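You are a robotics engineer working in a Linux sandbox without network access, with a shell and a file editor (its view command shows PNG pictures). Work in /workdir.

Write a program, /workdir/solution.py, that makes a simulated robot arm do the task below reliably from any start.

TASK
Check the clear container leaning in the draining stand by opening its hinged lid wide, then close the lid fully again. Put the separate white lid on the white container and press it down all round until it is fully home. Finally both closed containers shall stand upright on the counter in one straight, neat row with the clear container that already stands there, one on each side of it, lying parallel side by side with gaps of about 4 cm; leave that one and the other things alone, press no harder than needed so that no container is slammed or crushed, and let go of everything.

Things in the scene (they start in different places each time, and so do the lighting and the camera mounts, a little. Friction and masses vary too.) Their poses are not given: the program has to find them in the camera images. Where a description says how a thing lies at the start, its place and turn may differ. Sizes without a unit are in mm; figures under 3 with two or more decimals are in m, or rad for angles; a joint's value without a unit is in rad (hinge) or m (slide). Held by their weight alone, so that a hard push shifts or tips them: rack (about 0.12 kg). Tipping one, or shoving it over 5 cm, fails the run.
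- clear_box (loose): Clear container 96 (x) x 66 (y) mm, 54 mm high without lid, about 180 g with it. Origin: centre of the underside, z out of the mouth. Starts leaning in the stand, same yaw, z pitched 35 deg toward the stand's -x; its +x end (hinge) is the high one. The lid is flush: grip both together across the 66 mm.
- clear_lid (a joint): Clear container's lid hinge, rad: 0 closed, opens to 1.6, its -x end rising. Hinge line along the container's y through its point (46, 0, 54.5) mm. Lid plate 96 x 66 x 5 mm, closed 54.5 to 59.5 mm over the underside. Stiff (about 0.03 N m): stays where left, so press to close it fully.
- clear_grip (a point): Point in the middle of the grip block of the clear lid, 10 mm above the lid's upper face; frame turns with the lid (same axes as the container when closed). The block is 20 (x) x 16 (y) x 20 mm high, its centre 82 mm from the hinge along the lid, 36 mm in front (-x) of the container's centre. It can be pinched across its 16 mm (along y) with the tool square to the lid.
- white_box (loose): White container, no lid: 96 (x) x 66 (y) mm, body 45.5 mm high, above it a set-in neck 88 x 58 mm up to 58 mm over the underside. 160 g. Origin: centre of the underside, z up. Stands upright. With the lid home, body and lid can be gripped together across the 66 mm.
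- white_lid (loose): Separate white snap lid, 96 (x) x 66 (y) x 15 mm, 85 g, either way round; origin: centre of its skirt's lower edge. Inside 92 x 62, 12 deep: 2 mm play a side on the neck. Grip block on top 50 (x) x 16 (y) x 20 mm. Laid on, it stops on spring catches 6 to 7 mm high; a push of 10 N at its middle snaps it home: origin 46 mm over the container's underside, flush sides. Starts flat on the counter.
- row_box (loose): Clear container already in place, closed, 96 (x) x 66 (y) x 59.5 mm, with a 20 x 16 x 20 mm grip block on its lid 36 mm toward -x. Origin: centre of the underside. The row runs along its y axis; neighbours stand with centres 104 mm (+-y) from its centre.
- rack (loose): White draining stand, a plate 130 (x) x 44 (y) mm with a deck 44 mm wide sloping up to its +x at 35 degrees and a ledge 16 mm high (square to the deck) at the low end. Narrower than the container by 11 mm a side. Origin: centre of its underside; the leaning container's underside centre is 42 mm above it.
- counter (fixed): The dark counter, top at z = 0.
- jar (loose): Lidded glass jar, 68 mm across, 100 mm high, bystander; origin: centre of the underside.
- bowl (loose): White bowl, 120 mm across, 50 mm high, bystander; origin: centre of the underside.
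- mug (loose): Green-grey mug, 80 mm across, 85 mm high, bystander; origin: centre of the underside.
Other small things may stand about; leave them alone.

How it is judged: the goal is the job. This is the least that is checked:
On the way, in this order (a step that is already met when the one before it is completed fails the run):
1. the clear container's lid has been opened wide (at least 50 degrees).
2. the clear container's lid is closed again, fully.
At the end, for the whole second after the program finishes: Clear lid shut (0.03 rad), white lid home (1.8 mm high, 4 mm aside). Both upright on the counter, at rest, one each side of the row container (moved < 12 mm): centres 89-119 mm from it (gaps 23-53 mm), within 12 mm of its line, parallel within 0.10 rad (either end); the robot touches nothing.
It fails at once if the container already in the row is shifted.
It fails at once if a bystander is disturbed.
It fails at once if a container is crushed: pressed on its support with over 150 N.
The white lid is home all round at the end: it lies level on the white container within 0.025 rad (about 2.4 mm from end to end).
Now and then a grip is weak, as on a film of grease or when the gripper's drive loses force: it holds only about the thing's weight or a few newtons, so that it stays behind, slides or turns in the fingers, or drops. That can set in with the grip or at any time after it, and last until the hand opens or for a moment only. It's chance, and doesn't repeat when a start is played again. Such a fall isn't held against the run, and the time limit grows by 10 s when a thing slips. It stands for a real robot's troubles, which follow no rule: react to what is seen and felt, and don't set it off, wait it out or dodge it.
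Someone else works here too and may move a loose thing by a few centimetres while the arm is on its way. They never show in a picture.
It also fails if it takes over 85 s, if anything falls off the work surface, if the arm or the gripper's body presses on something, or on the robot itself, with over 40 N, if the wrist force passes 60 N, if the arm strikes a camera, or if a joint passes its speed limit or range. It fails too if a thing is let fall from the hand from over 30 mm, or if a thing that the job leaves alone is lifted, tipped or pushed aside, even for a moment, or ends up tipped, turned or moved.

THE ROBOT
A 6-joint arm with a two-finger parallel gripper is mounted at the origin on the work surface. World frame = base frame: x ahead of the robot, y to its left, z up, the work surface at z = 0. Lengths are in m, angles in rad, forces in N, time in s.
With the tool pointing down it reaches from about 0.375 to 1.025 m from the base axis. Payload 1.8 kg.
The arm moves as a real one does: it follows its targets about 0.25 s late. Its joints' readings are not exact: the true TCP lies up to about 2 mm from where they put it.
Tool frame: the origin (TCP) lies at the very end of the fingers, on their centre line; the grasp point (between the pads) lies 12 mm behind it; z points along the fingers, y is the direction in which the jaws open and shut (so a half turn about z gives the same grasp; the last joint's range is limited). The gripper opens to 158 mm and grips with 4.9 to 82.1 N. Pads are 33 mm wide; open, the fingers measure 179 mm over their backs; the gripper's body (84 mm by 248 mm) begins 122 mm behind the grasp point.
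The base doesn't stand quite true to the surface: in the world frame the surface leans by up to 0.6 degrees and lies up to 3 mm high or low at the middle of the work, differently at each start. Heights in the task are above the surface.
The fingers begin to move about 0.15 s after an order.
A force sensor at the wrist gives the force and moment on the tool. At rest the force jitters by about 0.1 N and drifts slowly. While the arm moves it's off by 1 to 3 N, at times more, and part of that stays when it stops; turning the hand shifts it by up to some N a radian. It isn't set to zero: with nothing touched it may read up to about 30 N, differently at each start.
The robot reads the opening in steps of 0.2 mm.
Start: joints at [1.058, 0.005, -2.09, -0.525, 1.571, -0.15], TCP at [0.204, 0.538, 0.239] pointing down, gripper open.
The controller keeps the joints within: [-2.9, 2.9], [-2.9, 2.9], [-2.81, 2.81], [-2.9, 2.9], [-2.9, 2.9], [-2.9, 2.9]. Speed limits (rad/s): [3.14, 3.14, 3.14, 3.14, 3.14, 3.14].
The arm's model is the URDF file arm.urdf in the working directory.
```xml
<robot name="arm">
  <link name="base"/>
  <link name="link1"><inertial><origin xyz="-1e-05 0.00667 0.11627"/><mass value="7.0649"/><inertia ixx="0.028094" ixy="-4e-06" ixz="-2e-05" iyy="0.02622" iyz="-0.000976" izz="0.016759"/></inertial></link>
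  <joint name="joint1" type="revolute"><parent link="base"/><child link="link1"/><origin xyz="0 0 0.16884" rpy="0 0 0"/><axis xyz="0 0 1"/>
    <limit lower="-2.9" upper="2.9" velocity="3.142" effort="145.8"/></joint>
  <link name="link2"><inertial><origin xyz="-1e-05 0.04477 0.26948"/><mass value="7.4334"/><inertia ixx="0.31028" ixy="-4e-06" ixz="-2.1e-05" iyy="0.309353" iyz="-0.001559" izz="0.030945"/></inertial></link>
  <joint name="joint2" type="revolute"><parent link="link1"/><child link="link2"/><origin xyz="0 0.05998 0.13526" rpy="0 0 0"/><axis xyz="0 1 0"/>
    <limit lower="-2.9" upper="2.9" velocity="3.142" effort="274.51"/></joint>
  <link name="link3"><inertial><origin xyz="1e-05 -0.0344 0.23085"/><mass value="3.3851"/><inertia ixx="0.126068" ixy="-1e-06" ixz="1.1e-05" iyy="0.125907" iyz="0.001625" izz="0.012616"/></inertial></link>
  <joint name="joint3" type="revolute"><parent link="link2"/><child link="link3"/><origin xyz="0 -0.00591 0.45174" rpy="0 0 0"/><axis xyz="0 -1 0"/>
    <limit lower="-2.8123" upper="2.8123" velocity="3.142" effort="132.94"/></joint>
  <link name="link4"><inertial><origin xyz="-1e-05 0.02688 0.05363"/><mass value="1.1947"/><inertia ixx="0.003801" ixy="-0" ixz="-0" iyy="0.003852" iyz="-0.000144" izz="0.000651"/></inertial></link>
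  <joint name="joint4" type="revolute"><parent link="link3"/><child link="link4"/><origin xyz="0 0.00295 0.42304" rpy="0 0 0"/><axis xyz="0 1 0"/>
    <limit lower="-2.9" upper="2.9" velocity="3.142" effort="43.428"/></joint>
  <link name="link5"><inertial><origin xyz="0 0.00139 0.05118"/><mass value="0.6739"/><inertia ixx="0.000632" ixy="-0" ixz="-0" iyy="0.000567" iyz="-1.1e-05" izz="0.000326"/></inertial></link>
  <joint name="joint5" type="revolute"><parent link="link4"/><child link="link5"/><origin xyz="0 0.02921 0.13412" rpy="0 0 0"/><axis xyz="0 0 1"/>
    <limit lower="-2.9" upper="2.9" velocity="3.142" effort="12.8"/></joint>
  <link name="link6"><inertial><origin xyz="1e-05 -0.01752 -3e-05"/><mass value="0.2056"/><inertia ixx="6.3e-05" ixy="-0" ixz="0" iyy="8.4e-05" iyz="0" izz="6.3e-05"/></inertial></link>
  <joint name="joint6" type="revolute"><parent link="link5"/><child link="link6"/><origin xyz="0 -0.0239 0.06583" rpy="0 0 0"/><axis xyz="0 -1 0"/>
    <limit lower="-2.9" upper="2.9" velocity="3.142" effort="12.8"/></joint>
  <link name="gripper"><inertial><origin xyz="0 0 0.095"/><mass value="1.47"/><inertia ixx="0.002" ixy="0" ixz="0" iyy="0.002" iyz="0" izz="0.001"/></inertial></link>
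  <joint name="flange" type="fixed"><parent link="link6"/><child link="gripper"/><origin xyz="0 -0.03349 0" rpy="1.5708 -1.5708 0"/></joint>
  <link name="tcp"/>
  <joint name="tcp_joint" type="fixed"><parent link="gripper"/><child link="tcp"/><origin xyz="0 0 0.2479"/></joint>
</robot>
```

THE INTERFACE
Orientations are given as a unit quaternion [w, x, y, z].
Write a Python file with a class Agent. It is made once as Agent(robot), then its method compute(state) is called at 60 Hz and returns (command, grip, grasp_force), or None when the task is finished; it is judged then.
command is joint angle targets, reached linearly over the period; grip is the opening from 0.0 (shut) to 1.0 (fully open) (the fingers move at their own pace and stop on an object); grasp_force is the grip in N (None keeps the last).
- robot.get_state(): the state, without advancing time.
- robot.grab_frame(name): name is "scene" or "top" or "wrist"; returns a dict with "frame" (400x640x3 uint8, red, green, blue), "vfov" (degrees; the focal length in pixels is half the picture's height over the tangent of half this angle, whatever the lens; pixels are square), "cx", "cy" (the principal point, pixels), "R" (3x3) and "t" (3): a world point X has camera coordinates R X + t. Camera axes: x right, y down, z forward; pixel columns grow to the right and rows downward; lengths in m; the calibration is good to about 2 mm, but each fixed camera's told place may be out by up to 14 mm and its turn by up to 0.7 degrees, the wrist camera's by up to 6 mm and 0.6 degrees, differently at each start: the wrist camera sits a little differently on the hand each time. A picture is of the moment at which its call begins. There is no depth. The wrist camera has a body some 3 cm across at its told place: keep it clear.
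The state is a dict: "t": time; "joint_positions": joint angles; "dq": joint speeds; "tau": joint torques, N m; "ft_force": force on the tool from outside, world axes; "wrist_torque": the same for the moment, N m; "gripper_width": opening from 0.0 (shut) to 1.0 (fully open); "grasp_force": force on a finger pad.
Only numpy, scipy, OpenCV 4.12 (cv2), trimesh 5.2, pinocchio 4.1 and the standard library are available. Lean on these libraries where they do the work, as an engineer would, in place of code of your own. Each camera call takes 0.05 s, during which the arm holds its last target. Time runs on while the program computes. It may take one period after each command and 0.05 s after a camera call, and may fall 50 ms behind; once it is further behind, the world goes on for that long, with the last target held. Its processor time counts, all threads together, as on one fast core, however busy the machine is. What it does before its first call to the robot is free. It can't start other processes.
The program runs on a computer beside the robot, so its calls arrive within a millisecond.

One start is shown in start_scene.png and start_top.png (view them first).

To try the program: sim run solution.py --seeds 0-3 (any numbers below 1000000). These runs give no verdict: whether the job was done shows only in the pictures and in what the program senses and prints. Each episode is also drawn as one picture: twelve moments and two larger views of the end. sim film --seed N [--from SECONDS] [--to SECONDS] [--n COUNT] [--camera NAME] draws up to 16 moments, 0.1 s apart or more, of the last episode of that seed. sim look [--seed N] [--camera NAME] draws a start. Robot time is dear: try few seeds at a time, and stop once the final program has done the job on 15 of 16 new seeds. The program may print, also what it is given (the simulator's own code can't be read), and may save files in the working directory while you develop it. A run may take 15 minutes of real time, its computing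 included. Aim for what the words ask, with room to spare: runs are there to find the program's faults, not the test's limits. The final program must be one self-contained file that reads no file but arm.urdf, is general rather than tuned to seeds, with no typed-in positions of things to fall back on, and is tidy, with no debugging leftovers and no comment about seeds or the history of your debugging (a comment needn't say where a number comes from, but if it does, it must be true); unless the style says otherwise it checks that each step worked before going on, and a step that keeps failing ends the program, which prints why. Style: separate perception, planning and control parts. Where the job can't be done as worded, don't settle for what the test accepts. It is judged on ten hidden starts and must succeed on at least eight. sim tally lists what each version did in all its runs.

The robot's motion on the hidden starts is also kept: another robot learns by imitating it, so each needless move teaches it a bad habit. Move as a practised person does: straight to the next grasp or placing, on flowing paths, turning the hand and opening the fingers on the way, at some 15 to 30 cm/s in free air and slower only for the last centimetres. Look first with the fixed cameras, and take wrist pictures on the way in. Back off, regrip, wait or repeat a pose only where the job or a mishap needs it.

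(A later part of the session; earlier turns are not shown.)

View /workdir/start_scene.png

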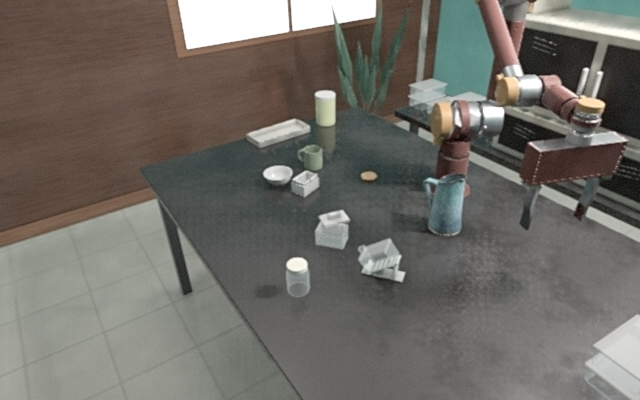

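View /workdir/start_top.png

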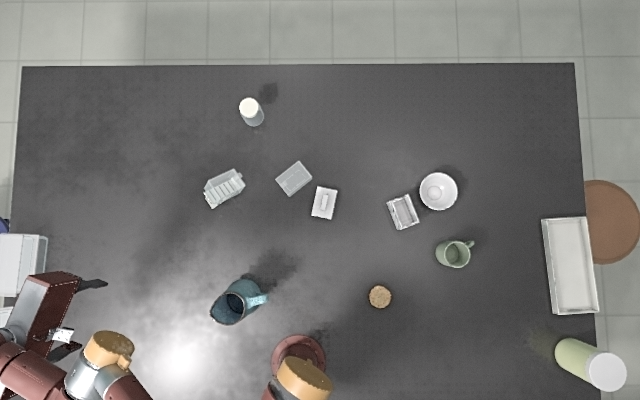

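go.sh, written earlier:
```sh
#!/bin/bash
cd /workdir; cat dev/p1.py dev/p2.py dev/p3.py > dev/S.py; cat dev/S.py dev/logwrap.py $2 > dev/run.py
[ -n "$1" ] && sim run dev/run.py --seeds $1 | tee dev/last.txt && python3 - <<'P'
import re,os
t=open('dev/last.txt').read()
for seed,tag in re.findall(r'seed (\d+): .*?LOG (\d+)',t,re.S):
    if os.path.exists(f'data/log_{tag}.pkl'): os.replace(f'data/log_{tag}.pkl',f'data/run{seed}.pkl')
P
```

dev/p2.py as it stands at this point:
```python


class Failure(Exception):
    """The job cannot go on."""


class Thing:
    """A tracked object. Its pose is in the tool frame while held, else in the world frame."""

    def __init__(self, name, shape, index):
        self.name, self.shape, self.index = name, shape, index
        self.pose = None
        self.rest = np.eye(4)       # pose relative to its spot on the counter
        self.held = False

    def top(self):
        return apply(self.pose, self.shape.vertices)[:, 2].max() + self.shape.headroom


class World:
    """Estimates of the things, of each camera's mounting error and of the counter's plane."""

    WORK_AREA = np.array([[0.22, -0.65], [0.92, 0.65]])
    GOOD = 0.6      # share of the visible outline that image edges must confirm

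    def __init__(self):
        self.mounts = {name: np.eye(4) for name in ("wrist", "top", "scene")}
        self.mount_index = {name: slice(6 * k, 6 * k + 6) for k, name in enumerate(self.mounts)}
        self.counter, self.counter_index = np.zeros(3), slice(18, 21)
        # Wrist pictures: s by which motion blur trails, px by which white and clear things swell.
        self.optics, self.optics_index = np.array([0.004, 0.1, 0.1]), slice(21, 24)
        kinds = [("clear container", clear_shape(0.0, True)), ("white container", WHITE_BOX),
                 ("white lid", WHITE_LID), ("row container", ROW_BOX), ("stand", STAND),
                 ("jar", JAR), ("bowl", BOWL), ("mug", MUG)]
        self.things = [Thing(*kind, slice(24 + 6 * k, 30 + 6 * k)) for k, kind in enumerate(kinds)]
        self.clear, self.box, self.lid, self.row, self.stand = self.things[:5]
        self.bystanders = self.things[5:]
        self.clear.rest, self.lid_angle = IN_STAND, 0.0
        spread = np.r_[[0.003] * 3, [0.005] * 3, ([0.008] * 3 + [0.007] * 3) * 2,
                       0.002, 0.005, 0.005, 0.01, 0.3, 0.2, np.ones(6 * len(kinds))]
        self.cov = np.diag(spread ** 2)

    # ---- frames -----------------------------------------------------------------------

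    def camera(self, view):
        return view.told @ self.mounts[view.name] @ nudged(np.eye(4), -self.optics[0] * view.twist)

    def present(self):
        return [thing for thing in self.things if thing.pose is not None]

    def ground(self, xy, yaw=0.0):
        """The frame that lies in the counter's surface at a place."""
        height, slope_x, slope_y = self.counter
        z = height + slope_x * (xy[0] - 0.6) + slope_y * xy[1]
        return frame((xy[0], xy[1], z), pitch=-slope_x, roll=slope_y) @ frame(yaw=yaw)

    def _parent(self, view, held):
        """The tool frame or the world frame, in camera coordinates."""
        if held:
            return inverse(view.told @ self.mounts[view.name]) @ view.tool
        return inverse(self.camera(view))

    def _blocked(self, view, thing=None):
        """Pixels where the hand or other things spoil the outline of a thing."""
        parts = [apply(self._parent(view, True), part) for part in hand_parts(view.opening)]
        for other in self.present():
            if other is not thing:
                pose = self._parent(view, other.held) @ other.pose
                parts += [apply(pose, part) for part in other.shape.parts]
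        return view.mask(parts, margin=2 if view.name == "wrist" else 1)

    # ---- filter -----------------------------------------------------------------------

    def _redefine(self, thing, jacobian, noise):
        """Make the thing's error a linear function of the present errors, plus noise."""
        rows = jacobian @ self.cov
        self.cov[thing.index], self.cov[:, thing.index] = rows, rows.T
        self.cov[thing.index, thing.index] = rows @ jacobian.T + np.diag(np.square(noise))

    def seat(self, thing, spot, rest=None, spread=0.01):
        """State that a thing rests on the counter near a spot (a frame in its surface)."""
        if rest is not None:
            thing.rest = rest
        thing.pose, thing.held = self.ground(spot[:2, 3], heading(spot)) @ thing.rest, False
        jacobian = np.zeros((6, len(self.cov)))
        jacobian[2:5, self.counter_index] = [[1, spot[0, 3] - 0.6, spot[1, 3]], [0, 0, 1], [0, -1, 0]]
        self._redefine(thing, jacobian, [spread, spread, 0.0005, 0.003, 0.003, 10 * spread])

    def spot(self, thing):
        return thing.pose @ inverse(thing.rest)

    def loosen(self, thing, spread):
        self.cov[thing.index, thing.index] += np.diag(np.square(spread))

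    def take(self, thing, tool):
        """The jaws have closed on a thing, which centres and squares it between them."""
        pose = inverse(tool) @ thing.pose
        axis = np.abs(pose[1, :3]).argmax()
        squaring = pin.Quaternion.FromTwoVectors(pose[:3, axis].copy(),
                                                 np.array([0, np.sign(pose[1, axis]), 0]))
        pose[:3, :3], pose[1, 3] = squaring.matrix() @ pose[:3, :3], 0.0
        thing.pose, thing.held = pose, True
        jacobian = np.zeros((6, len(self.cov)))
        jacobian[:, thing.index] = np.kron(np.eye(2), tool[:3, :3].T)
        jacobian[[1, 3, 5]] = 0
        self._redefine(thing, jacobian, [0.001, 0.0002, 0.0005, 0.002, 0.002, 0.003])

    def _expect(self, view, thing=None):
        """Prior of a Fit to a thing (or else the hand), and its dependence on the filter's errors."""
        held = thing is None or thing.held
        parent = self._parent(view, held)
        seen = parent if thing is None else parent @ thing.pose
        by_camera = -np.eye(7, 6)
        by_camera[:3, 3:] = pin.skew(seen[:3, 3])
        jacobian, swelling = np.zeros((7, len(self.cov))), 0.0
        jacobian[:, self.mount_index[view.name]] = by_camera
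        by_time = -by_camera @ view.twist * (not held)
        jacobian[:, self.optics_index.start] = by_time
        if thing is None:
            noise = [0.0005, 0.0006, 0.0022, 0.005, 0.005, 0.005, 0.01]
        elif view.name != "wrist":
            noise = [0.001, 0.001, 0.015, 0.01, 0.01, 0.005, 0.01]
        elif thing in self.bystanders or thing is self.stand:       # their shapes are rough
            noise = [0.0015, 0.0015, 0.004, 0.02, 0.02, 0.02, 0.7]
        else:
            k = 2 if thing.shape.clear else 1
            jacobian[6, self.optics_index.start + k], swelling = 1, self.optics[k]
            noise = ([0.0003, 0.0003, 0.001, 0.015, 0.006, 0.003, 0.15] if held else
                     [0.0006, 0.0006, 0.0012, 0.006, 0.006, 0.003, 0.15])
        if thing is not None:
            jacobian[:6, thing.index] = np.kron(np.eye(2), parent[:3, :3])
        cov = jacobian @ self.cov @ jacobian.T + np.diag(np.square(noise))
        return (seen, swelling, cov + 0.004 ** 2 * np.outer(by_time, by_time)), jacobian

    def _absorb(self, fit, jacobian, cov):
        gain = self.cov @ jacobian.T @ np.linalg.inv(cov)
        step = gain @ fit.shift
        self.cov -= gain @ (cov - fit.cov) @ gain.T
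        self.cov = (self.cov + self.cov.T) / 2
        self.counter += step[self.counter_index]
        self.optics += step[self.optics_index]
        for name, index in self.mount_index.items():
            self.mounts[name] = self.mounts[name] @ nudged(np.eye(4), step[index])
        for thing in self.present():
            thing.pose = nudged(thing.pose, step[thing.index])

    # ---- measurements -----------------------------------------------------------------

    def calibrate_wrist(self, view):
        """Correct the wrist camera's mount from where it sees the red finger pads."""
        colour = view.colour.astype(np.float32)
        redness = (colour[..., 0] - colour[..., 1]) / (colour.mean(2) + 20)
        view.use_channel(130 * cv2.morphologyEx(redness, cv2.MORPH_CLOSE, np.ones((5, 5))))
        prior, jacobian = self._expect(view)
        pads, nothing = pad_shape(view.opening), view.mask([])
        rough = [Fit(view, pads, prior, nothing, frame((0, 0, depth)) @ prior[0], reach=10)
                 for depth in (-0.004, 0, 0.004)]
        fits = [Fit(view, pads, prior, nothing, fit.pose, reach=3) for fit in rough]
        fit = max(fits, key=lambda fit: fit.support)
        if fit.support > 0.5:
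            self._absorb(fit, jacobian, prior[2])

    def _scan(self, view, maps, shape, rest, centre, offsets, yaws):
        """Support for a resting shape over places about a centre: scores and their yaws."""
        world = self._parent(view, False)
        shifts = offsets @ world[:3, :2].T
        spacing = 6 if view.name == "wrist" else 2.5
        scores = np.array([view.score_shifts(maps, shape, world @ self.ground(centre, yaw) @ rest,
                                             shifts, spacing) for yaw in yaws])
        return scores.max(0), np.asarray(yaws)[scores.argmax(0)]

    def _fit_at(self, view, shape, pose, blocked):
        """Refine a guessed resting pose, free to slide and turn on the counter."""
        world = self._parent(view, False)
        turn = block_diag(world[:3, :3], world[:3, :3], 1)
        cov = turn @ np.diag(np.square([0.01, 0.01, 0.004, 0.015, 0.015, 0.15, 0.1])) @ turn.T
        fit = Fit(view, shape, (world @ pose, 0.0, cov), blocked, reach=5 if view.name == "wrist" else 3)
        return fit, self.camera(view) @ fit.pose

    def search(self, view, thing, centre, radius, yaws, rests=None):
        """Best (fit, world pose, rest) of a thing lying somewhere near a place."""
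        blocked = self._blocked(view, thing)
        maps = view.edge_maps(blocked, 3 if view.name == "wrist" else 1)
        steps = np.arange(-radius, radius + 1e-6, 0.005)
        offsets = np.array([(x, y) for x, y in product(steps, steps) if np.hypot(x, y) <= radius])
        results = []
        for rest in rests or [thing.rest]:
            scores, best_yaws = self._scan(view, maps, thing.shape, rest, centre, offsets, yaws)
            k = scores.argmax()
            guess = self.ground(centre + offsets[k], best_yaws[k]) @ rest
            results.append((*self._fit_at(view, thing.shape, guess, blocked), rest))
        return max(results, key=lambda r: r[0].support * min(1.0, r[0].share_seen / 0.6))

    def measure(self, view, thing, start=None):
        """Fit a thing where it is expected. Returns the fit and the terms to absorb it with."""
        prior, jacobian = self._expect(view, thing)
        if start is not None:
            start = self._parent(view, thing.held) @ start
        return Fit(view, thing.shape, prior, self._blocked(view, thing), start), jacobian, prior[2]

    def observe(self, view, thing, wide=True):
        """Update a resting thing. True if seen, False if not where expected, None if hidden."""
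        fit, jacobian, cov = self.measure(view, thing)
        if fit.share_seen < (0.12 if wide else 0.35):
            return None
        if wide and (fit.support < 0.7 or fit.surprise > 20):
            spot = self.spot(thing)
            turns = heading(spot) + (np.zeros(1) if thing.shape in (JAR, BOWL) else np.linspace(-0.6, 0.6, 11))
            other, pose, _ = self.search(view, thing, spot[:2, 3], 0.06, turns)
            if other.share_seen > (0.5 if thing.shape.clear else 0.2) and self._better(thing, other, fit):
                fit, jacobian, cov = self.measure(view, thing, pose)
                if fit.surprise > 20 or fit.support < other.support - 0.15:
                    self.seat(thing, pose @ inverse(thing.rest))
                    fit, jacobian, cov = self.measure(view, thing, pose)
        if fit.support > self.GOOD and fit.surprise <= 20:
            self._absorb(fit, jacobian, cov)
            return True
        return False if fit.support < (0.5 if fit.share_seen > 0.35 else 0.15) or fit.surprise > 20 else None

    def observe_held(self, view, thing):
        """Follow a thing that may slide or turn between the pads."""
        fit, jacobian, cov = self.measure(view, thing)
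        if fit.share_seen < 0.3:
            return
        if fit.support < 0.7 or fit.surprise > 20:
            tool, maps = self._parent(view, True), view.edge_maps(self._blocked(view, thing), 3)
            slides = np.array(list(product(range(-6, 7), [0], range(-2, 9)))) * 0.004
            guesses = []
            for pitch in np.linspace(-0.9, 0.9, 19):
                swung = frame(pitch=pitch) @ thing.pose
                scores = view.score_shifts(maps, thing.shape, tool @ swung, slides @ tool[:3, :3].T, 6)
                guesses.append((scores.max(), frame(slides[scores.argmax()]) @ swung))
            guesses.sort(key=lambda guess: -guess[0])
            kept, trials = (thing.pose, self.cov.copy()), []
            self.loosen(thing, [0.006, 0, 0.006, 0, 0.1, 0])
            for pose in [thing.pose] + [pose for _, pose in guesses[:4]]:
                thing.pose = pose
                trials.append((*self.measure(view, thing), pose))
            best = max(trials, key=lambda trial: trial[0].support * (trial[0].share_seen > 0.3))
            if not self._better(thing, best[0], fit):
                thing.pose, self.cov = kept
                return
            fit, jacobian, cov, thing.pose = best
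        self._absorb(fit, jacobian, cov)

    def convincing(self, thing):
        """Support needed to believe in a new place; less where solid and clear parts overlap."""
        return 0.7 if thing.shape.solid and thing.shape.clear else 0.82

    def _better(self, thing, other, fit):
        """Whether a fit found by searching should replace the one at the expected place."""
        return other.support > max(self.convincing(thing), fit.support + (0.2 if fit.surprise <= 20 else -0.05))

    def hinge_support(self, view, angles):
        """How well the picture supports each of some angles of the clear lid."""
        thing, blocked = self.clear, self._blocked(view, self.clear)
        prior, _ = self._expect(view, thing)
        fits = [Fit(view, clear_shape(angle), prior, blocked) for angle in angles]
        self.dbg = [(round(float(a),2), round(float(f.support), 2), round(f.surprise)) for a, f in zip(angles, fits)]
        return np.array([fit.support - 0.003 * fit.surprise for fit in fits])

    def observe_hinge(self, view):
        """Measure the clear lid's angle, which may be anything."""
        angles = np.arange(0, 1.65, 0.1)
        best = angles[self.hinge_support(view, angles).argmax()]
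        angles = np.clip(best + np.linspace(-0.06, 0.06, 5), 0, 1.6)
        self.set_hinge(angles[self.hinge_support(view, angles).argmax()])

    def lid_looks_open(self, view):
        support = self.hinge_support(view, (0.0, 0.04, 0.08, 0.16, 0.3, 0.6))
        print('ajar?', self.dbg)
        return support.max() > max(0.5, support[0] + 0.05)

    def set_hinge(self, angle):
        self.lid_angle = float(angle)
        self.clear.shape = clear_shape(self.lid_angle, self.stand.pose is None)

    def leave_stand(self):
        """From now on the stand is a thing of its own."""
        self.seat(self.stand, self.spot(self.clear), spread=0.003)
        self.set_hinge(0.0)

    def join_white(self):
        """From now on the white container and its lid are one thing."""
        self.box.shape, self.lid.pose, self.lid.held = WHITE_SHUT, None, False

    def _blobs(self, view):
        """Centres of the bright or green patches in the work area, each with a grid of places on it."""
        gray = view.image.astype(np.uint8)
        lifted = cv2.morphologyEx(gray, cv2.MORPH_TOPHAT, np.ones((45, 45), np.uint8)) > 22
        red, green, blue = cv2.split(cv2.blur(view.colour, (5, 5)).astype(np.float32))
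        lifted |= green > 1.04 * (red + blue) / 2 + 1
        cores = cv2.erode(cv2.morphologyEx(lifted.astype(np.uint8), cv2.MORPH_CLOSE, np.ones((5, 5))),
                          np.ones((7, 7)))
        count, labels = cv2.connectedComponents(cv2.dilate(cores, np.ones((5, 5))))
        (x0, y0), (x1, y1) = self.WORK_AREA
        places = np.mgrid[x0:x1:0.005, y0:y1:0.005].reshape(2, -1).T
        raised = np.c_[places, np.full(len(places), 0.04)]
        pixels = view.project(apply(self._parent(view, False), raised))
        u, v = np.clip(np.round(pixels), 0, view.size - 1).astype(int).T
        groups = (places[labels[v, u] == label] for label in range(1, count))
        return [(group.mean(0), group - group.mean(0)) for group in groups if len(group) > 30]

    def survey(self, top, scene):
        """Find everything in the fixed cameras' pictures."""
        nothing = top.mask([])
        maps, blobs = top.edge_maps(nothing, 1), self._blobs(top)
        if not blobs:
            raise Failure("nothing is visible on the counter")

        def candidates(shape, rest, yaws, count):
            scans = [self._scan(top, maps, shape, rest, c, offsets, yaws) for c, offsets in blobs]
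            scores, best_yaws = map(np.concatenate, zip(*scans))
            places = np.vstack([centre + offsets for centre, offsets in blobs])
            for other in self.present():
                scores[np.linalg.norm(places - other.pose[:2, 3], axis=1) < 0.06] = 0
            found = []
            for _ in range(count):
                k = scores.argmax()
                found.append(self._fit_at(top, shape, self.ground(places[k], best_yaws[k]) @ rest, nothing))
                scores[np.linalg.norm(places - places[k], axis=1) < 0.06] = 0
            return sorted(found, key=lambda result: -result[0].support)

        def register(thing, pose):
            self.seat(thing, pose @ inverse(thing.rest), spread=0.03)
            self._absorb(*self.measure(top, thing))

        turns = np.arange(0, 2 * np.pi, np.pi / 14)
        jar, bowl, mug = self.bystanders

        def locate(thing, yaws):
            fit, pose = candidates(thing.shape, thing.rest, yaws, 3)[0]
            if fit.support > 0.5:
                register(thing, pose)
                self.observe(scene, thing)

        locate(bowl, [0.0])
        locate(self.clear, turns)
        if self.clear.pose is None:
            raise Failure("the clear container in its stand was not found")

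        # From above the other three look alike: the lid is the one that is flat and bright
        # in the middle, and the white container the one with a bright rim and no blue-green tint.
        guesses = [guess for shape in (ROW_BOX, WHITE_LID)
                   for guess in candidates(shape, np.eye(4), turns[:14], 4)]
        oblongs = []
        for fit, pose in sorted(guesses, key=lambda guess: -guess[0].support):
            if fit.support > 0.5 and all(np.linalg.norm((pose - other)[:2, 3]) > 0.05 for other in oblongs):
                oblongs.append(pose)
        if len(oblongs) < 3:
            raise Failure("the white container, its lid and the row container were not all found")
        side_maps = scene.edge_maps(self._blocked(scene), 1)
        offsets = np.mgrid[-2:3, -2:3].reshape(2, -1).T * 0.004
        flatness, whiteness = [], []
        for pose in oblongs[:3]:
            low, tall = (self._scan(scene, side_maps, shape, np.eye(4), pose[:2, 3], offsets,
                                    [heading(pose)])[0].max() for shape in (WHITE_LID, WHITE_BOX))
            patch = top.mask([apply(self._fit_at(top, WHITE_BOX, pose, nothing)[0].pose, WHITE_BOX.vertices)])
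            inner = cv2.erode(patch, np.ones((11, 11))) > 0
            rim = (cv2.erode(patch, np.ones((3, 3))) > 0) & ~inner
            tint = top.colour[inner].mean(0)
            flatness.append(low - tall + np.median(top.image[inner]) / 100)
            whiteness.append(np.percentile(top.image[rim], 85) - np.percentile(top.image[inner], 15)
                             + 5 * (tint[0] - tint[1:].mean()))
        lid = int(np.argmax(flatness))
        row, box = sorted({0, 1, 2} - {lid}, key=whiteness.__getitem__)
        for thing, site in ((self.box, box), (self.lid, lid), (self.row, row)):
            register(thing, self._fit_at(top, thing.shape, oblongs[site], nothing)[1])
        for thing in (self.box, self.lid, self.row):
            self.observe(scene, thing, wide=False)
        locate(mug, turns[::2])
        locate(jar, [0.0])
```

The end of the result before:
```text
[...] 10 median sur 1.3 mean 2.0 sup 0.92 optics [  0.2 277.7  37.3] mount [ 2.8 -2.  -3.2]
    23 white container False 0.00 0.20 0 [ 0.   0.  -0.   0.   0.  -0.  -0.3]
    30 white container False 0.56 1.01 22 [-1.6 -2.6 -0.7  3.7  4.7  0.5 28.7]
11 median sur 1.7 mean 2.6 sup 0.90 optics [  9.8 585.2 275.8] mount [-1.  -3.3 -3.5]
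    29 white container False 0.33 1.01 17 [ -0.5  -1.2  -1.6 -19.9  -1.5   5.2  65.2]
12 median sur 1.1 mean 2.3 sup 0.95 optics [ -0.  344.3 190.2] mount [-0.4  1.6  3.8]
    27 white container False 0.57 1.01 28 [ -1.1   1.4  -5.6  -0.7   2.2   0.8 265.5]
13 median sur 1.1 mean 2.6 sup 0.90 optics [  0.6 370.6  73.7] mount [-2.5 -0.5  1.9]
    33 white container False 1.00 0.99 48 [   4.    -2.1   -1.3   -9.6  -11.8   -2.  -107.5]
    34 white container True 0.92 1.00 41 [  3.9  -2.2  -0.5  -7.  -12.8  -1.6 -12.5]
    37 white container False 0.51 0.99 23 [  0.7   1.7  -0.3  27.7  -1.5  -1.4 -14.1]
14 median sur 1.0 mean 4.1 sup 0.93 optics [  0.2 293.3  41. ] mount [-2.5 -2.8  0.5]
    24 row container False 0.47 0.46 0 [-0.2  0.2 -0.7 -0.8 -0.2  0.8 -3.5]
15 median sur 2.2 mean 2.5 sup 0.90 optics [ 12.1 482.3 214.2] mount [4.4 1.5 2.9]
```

```bash
cd /workdir; sed -i 's/np.array(\[0.004, 0.1, 0.1\])/np.array([0.004, 0.35, 0.1])/; s/0.01, 0.3, 0.2, np.ones/0.008, 0.2, 0.15, np.ones/' dev/p2.py; sed -i "s/^import pickle as _pk.*/&\nnp.set_printoptions(precision=1,suppress=True)/" dev/logwrap.py; dev/go.sh 8,14,15,5 | grep -v -E "LOG|drawn|hinge \[|ajar";  python3 dev/rep.py 15 plot
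```

View /workdir/pics/m.png

```text
seed 8: ran (28.59 s, 0.61 s of it while the program computed)
  peaks (forces smoothed over 0.04 s; joint_speed as a share of its limit): {'wrist_N': 17.78, 'joint_speed': 0.72}; upsets: ['white_box was moved 16 mm at 19.0 s']
  printed:
    down [  -0.3 -105.    -0. ]
    touch True [ 0.  -0.4] [-1.4 -0.8 51.3]
    home True [-2.   0.5 45.6]
    down [ -0.4 103.1  -0.1]
seed 14: ran (37.87 s, 0.57 s of it while the program computed)
  peaks (forces smoothed over 0.04 s; joint_speed as a share of its limit): {'wrist_N': 18.03, 'joint_speed': 0.51}
  printed:
    down [ -2.1 102.8   1.1]
    19.6 s: the white lid slipped out of the fingers
    find wrist [0.98]
    23.1 s: the white lid slipped out of the fingers
    find wrist [0.98]
    touch True [-0.8 -0.4] [ 0.6 -1.3 51.5]
    home True [ 1.3 -0.4 45.9]
    down [   1.8 -104.3    0.2]
seed 15: ran (28.99 s, 0.49 s of it while the program computed)
  peaks (forces smoothed over 0.04 s; joint_speed as a share of its limit): {'wrist_N': 18.8, 'joint_speed': 0.49}
  printed:
    down [  -1.5 -104.8   -1. ]
    touch True [-0.1 -0.1] [ 1.3  0.4 49.9]
    home True [ 1.1  0.2 44.2]
    down [ -1.1 102.7   0.3]
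seed 5: ran (28.05 s, 0.6 s of it while the program computed)
  peaks (forces smoothed over 0.04 s; joint_speed as a share of its limit): {'wrist_N': 18.41, 'joint_speed': 0.53}
  printed:
    down [  -0.2 -104.9   -0.1]
    touch True [-0.  -0.7] [-1.5 -1.2 51.6]
    home True [-1.3 -0.9 46.1]
    down [ -0.7 103.    0.7]
4 run
```

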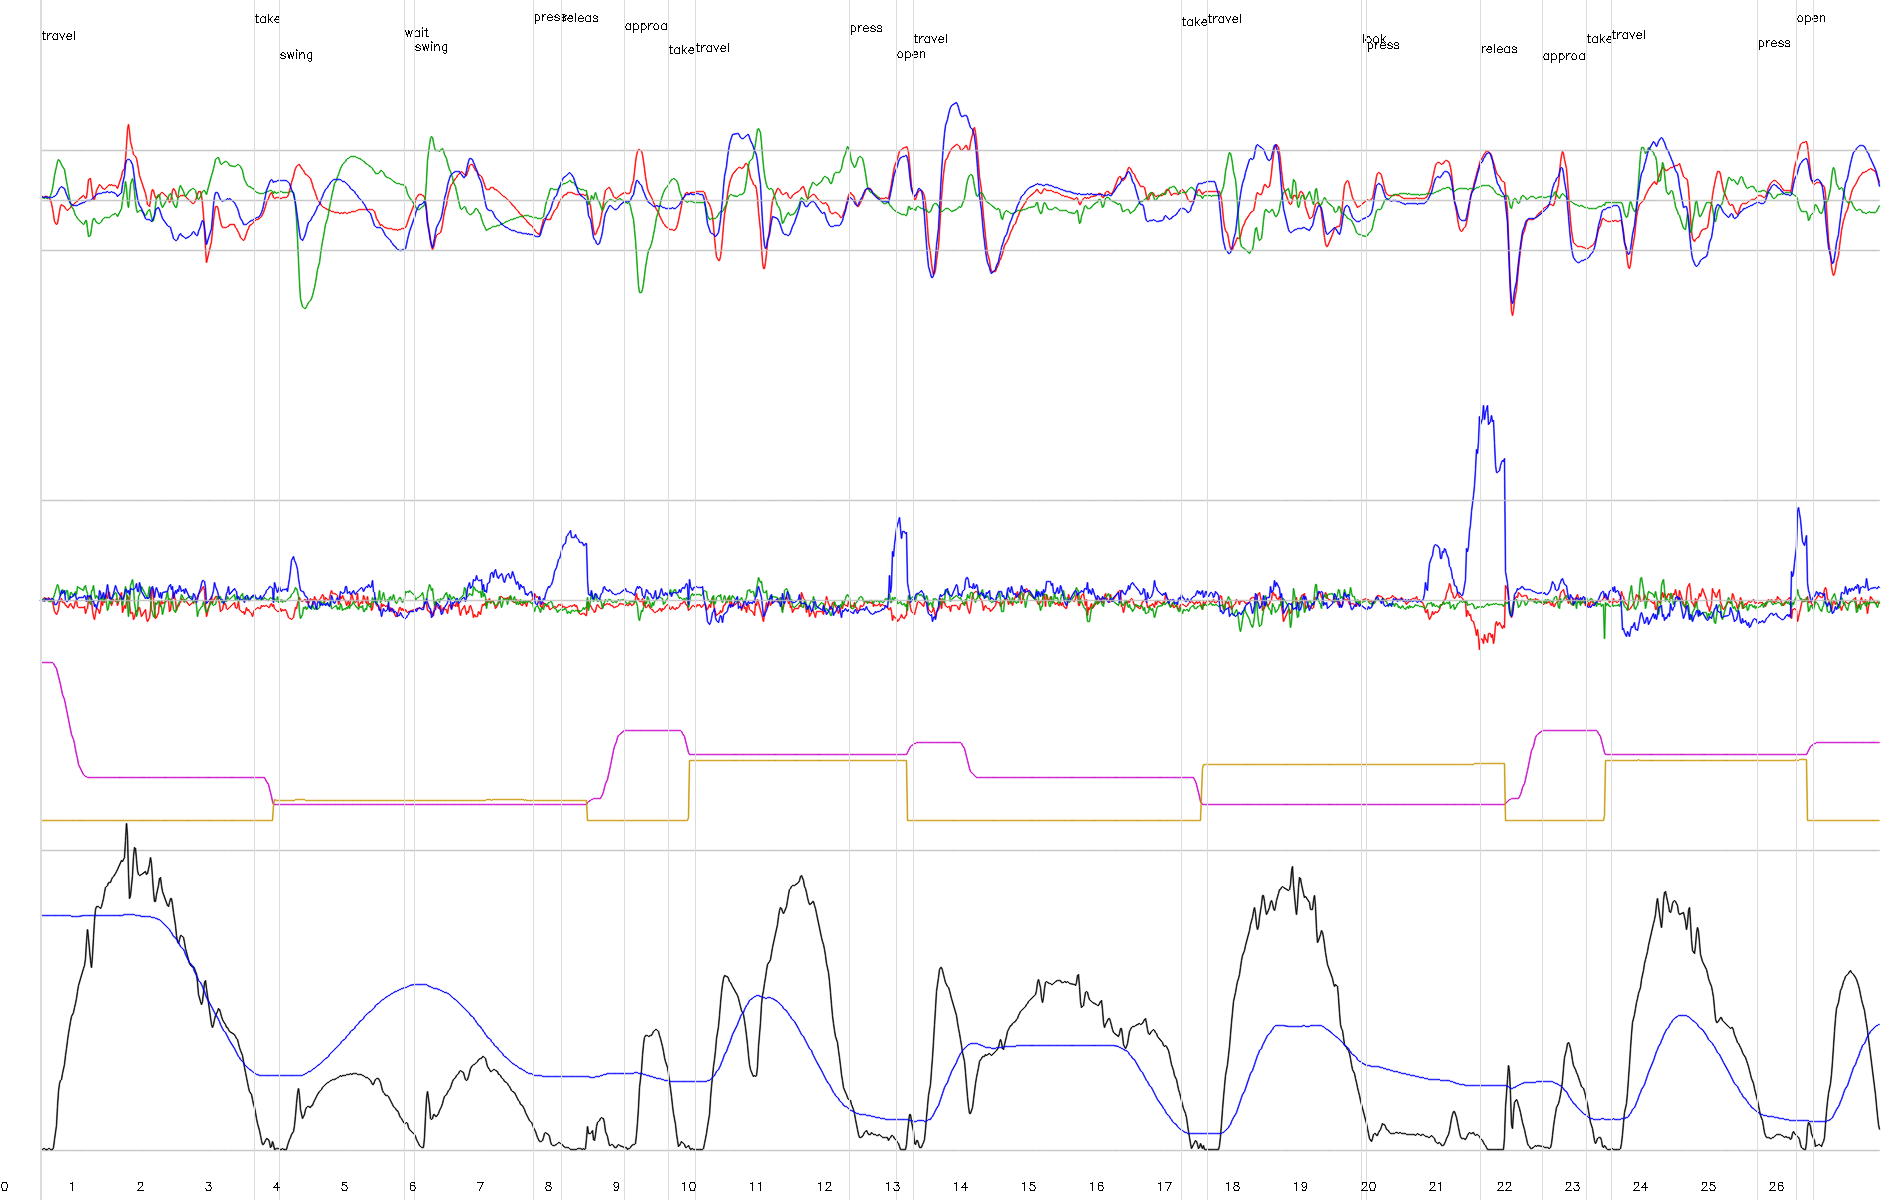

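```bash
cd /workdir; python3 dev/rep.py 14 ticks 18.3 24 6 | cut -c1-160; sim film --seed 14 --from 18.6 --to 24.6 --n 16 --camera wrist
```

```text
18.30 [ 373.  -307.8   74.8] -1.44 -0.00 err [ 0.8  0.1 -0.3] F [0. 0. 0.] w 42.1 g 0.0 close_white/travel/_travel
18.40 [ 368.2 -313.5   63.8] -1.46 -0.00 err [ 1.1  0.3 -0.2] F [ 1.4  0.7 -0. ] w 42.1 g 0.0 close_white/travel/_travel
18.55 [ 365.2 -316.5   46.8] -1.47 -0.00 err [ 1.   0.8 -0.4] F [ 1.1  1.3 -0.3] w 42.1 g 0.0 close_white/travel/_travel
18.65 [ 364.7 -316.5   36.2] -1.48 -0.00 err [ 0.9  1.1 -0.6] F [ 0.5  0.9 -0.1] w 42.1 g 0.0 close_white/travel/_travel
18.75 [ 364.4 -316.7   27.8] -1.48 -0.00 err [ 0.8  1.  -0.5] F [1.1 1.  0.4] w 42.1 g 0.0 close_white/travel/_travel
18.85 [ 363.9 -316.9   21.5] -1.48 -0.00 err [ 0.5  0.8 -0.6] F [ 1.   1.1 -0.2] w 42.1 g 0.0 close_white/take/grip/wait
18.95 [ 363.5 -316.7   18.3] -1.48 -0.00 err [ 0.1  0.9 -0.8] F [ 0.9  1.  -0.1] w 42.1 g 0.0 close_white/take/grip/wait
19.05 [ 363.6 -317.2   18.3] -1.48 -0.00 err [0.3 0.4 0.2] F [1.  0.9 0.3] w 35.6 g 0.0 close_white/take/grip
19.15 [ 363.6 -317.4   18.5] -1.48 -0.00 err [0.4 0.1 0.6] F [1.1 1.1 0.3] w 16.0 g 28.0 close_white/take/grip
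19.25 [ 363.6 -317.4   18.4] -1.48 -0.00 err [0.3 0.1 0.6] F [0.9 1.3 0.8] w 16.0 g 28.0 close_white/travel/_travel
19.35 [ 363.7 -317.4   18.5] -1.48 -0.00 err [0.4 0.1 0.4] F [1.1 1.1 0.9] w 16.0 g 15.8 close_white/travel/_travel
19.45 [ 362.7 -317.1   20.2] -1.48 -0.00 err [-0.6  0.4 -1.6] F [ 0.8  0.8 -1.1] w 16.0 g 3.0 close_white/travel/_travel
19.55 [ 362. -316.   29.] -1.48 0.00 err [-1.5  1.5 -1.8] F [ 0.7  1.3 -0.9] w 16.0 g 2.9 close_white/travel/_travel
19.65 [ 362.4 -316.6   43.7] -1.49 -0.00 err [-2.4 -1.3 -0.2] F [-0.2 -0.8  0. ] w 5.1 g 0.0 recover/wait
19.75 [ 366.7 -311.9   60.4] -1.51 -0.01 err [-1.1 -2.5  1.8] F [1.4 0.7 0.5] w 0.7 g 0.0 recover/wait
19.85 [ 371.  -304.8   74.3] -1.53 -0.01 err [-0.1 -2.3  2.7] F [1.5 1.7 1.3] w 0.5 g 0.0 recover/wait
19.95 [ 372.9 -300.3   81.9] -1.54 -0.01 err [-0.1 -2.3  2.5] F [1.  1.3 1.7] w 0.5 g 0.0 recover/open
20.05 [ 372.7 -297.8   82.6] -1.54 -0.01 err [-0.9 -1.5  0.4] F [0.8 1.4 0.7] w 0.5 g 0.0 recover/open
20.15 [ 372.6 -296.6   82. ] -1.54 -0.00 err [-1.1 -0.9 -1. ] F [0.7 1.  0.1] w 8.1 g 0.0 recover/open
20.25 [ 372.9 -296.1   81.9] -1.54 -0.00 err [-0.9 -0.6 -1.3] F [0.8 0.9 0.6] w 12.0 g 0.0 recover/finish
20.35 [ 372.1 -294.9   83.1] -1.54 0.00 err [-1.7  0.7 -1.7] F [ 0.2  0.9 -1. ] w 12.5 g 0.0 recover/finish
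20.45 [ 373.1 -295.3   91.3] -1.54 -0.00 err [-0.8  0.3  0.1] F [ 0.7  1.2 -0.9] w 12.5 g 0.0 recover/settle/finish
20.55 [ 374.2 -296.   104.1] -1.54 -0.00 err [ 0.2 -0.2  2. ] F [ 1.8  0.9 -0.4] w 12.5 g 0.0 recover/settle/finish
20.65 [ 374.8 -296.4  118.5] -1.54 -0.01 err [ 0.6 -0.4  2.9] F [1.9 1.  0.3] w 22.7 g 0.0 recover/settle/finish
20.75 [ 375.1 -296.7  132.3] -1.54 -0.01 err [ 0.9 -0.7  3. ] F [0.8 0.7 0.6] w 49.9 g 0.0 recover/settle/finish
20.85 [ 375.3 -296.6  143. ] -1.54 -0.01 err [ 1.2 -0.8  2.6] F [1.4 1.1 1.2] w 79.1 g 0.0 recover/settle
21.00 [ 374.8 -296.   148.6] -1.54 -0.01 err [ 1.  -0.3  1. ] F [1.2 1.  0.7] w 89.5 g 0.0 close_white/travel/_travel
21.10 [ 374.4 -295.4  147.6] -1.54 -0.00 err [1.3 1.6 0.1] F [1.5 2.2 1. ] w 89.9 g 0.0 close_white/travel/_travel
21.25 [ 370.9 -303.2  140.8] -1.52 -0.00 err [ 1.3  1.  -0.5] F [1.1 1.3 1.1] w 57.6 g 0.0 close_white/travel/_travel
21.35 [ 366.2 -309.8  131.5] -1.50 -0.00 err [-0.5  0.3 -2.4] F [0.7 0.4 0.2] w 43.9 g 0.0 close_white/travel/_travel
21.45 [ 363.2 -314.5  121.2] -1.49 0.00 err [-1.3  0.2 -3. ] F [1.1 0.6 0.3] w 42.3 g 0.0 close_white/travel/_travel
21.60 [ 362.5 -316.8  104.4] -1.49 -0.00 err [-0.9  0.2 -2.1] F [0.8 1.7 0.5] w 42.1 g 0.0 close_white/travel/_travel
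21.70 [ 362.6 -317.    92.1] -1.49 -0.00 err [-0.7  0.4 -1.5] F [0.9 0.8 1. ] w 42.1 g 0.0 close_white/travel/_travel
21.80 [ 363.1 -317.6   79.6] -1.49 -0.00 err [-0.2 -0.2 -0.8] F [1.2 0.8 0.5] w 42.1 g 0.0 close_white/travel/_travel
21.95 [ 363.5 -317.9   60.3] -1.49 -0.00 err [ 0.2 -0.4 -0.2] F [1.5 0.8 0.6] w 42.1 g 0.0 close_white/travel/_travel
22.05 [ 363.6 -317.6   48.4] -1.49 -0.00 err [ 0.4 -0.2 -0.2] F [ 0.9  1.  -0.1] w 42.1 g 0.0 close_white/travel/_travel
22.15 [ 363.6 -317.7   37.9] -1.48 -0.00 err [ 0.5 -0.3 -0. ] F [ 0.9  0.7 -0.1] w 42.1 g 0.0 close_white/travel/_travel
22.25 [ 363.4 -317.5   29.2] -1.48 -0.00 err [ 0.3 -0.2 -0. ] F [0.6 0.8 0.3] w 42.1 g 0.0 close_white/travel/_travel
22.35 [ 363.4 -317.3   22.8] -1.48 -0.00 err [ 0.5  0.  -0. ] F [1.1 0.9 0.6] w 42.1 g 0.0 close_white/travel/_travel
22.45 [ 363.1 -316.9   19.1] -1.48 -0.00 err [ 0.1  0.3 -0.2] F [ 0.7  1.1 -0.3] w 42.1 g 0.0 close_white/take/grip/wait
22.55 [ 363.2 -317.    18.7] -1.48 -0.00 err [0.3 0.2 0.5] F [1.1 1.2 0.2] w 40.9 g 0.0 close_white/take/grip/wait
22.65 [ 363.1 -317.5   18.9] -1.49 -0.00 err [ 0.3 -0.4  1. ] F [1.2 0.9 0.2] w 19.0 g 0.0 close_white/take/grip
22.75 [ 363.1 -317.4   18.9] -1.49 -0.00 err [ 0.2 -0.3  1. ] F [1.5 1.2 0. ] w 16.0 g 28.0 close_white/travel/_travel
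22.85 [ 363.1 -317.5   18.9] -1.49 -0.00 err [ 0.2 -0.4  1. ] F [0.9 1.7 1.4] w 16.0 g 28.0 close_white/travel/_travel
22.95 [ 362.9 -317.3   19.3] -1.49 -0.00 err [ 0.1 -0.1 -0.8] F [ 1.7  1.2 -1.1] w 16.0 g 3.3 close_white/travel/_travel
23.05 [ 361.8 -315.7   25.4] -1.49 0.00 err [-1.1  1.5 -1.8] F [ 0.9  1.3 -1.1] w 16.0 g 3.0 close_white/travel/_travel
23.15 [ 361.8 -316.1   38.2] -1.49 0.00 err [-2.   0.  -0.9] F [-0.1  1.1 -0.7] w 10.2 g 0.0 recover/wait
23.25 [ 365.1 -313.2   54.9] -1.51 -0.00 err [-1.1 -1.7  1.2] F [0.2 0.5 1.2] w 1.2 g 0.0 recover/wait
23.35 [ 369.4 -306.6   70. ] -1.53 -0.01 err [-0.2 -1.9  2.3] F [0.6 0.9 1.4] w 0.5 g 0.0 recover/wait
23.45 [ 372.7 -301.1   80.2] -1.54 -0.01 err [ 0.7 -1.9  2.7] F [0.7 1.5 1.4] w 0.5 g 0.0 recover/open
23.55 [ 372.9 -297.9   82.8] -1.55 -0.00 err [-0.  -1.2  1.2] F [1.7 1.4 1. ] w 0.5 g 0.0 recover/open
23.65 [ 372.4 -296.5   82. ] -1.55 -0.00 err [-0.7 -0.6 -0.8] F [ 1.   1.2 -0. ] w 6.5 g 0.0 recover/open
23.75 [ 372.7 -296.1   82.1] -1.55 -0.00 err [-0.4 -0.4 -1.1] F [1.5 0.8 0.5] w 11.8 g 0.0 recover/finish
23.85 [ 371.7 -294.9   82.4] -1.55 0.00 err [-1.5  0.8 -1.9] F [ 0.3  1.2 -0.8] w 12.5 g 0.0 recover/finish
23.95 [ 372.5 -295.    89.5] -1.55 0.00 err [-0.8  0.7 -0.4] F [ 0.6  0.9 -0.7] w 12.5 g 0.0 recover/settle/finish
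picture: /workdir/pics/part_1_14.png
```

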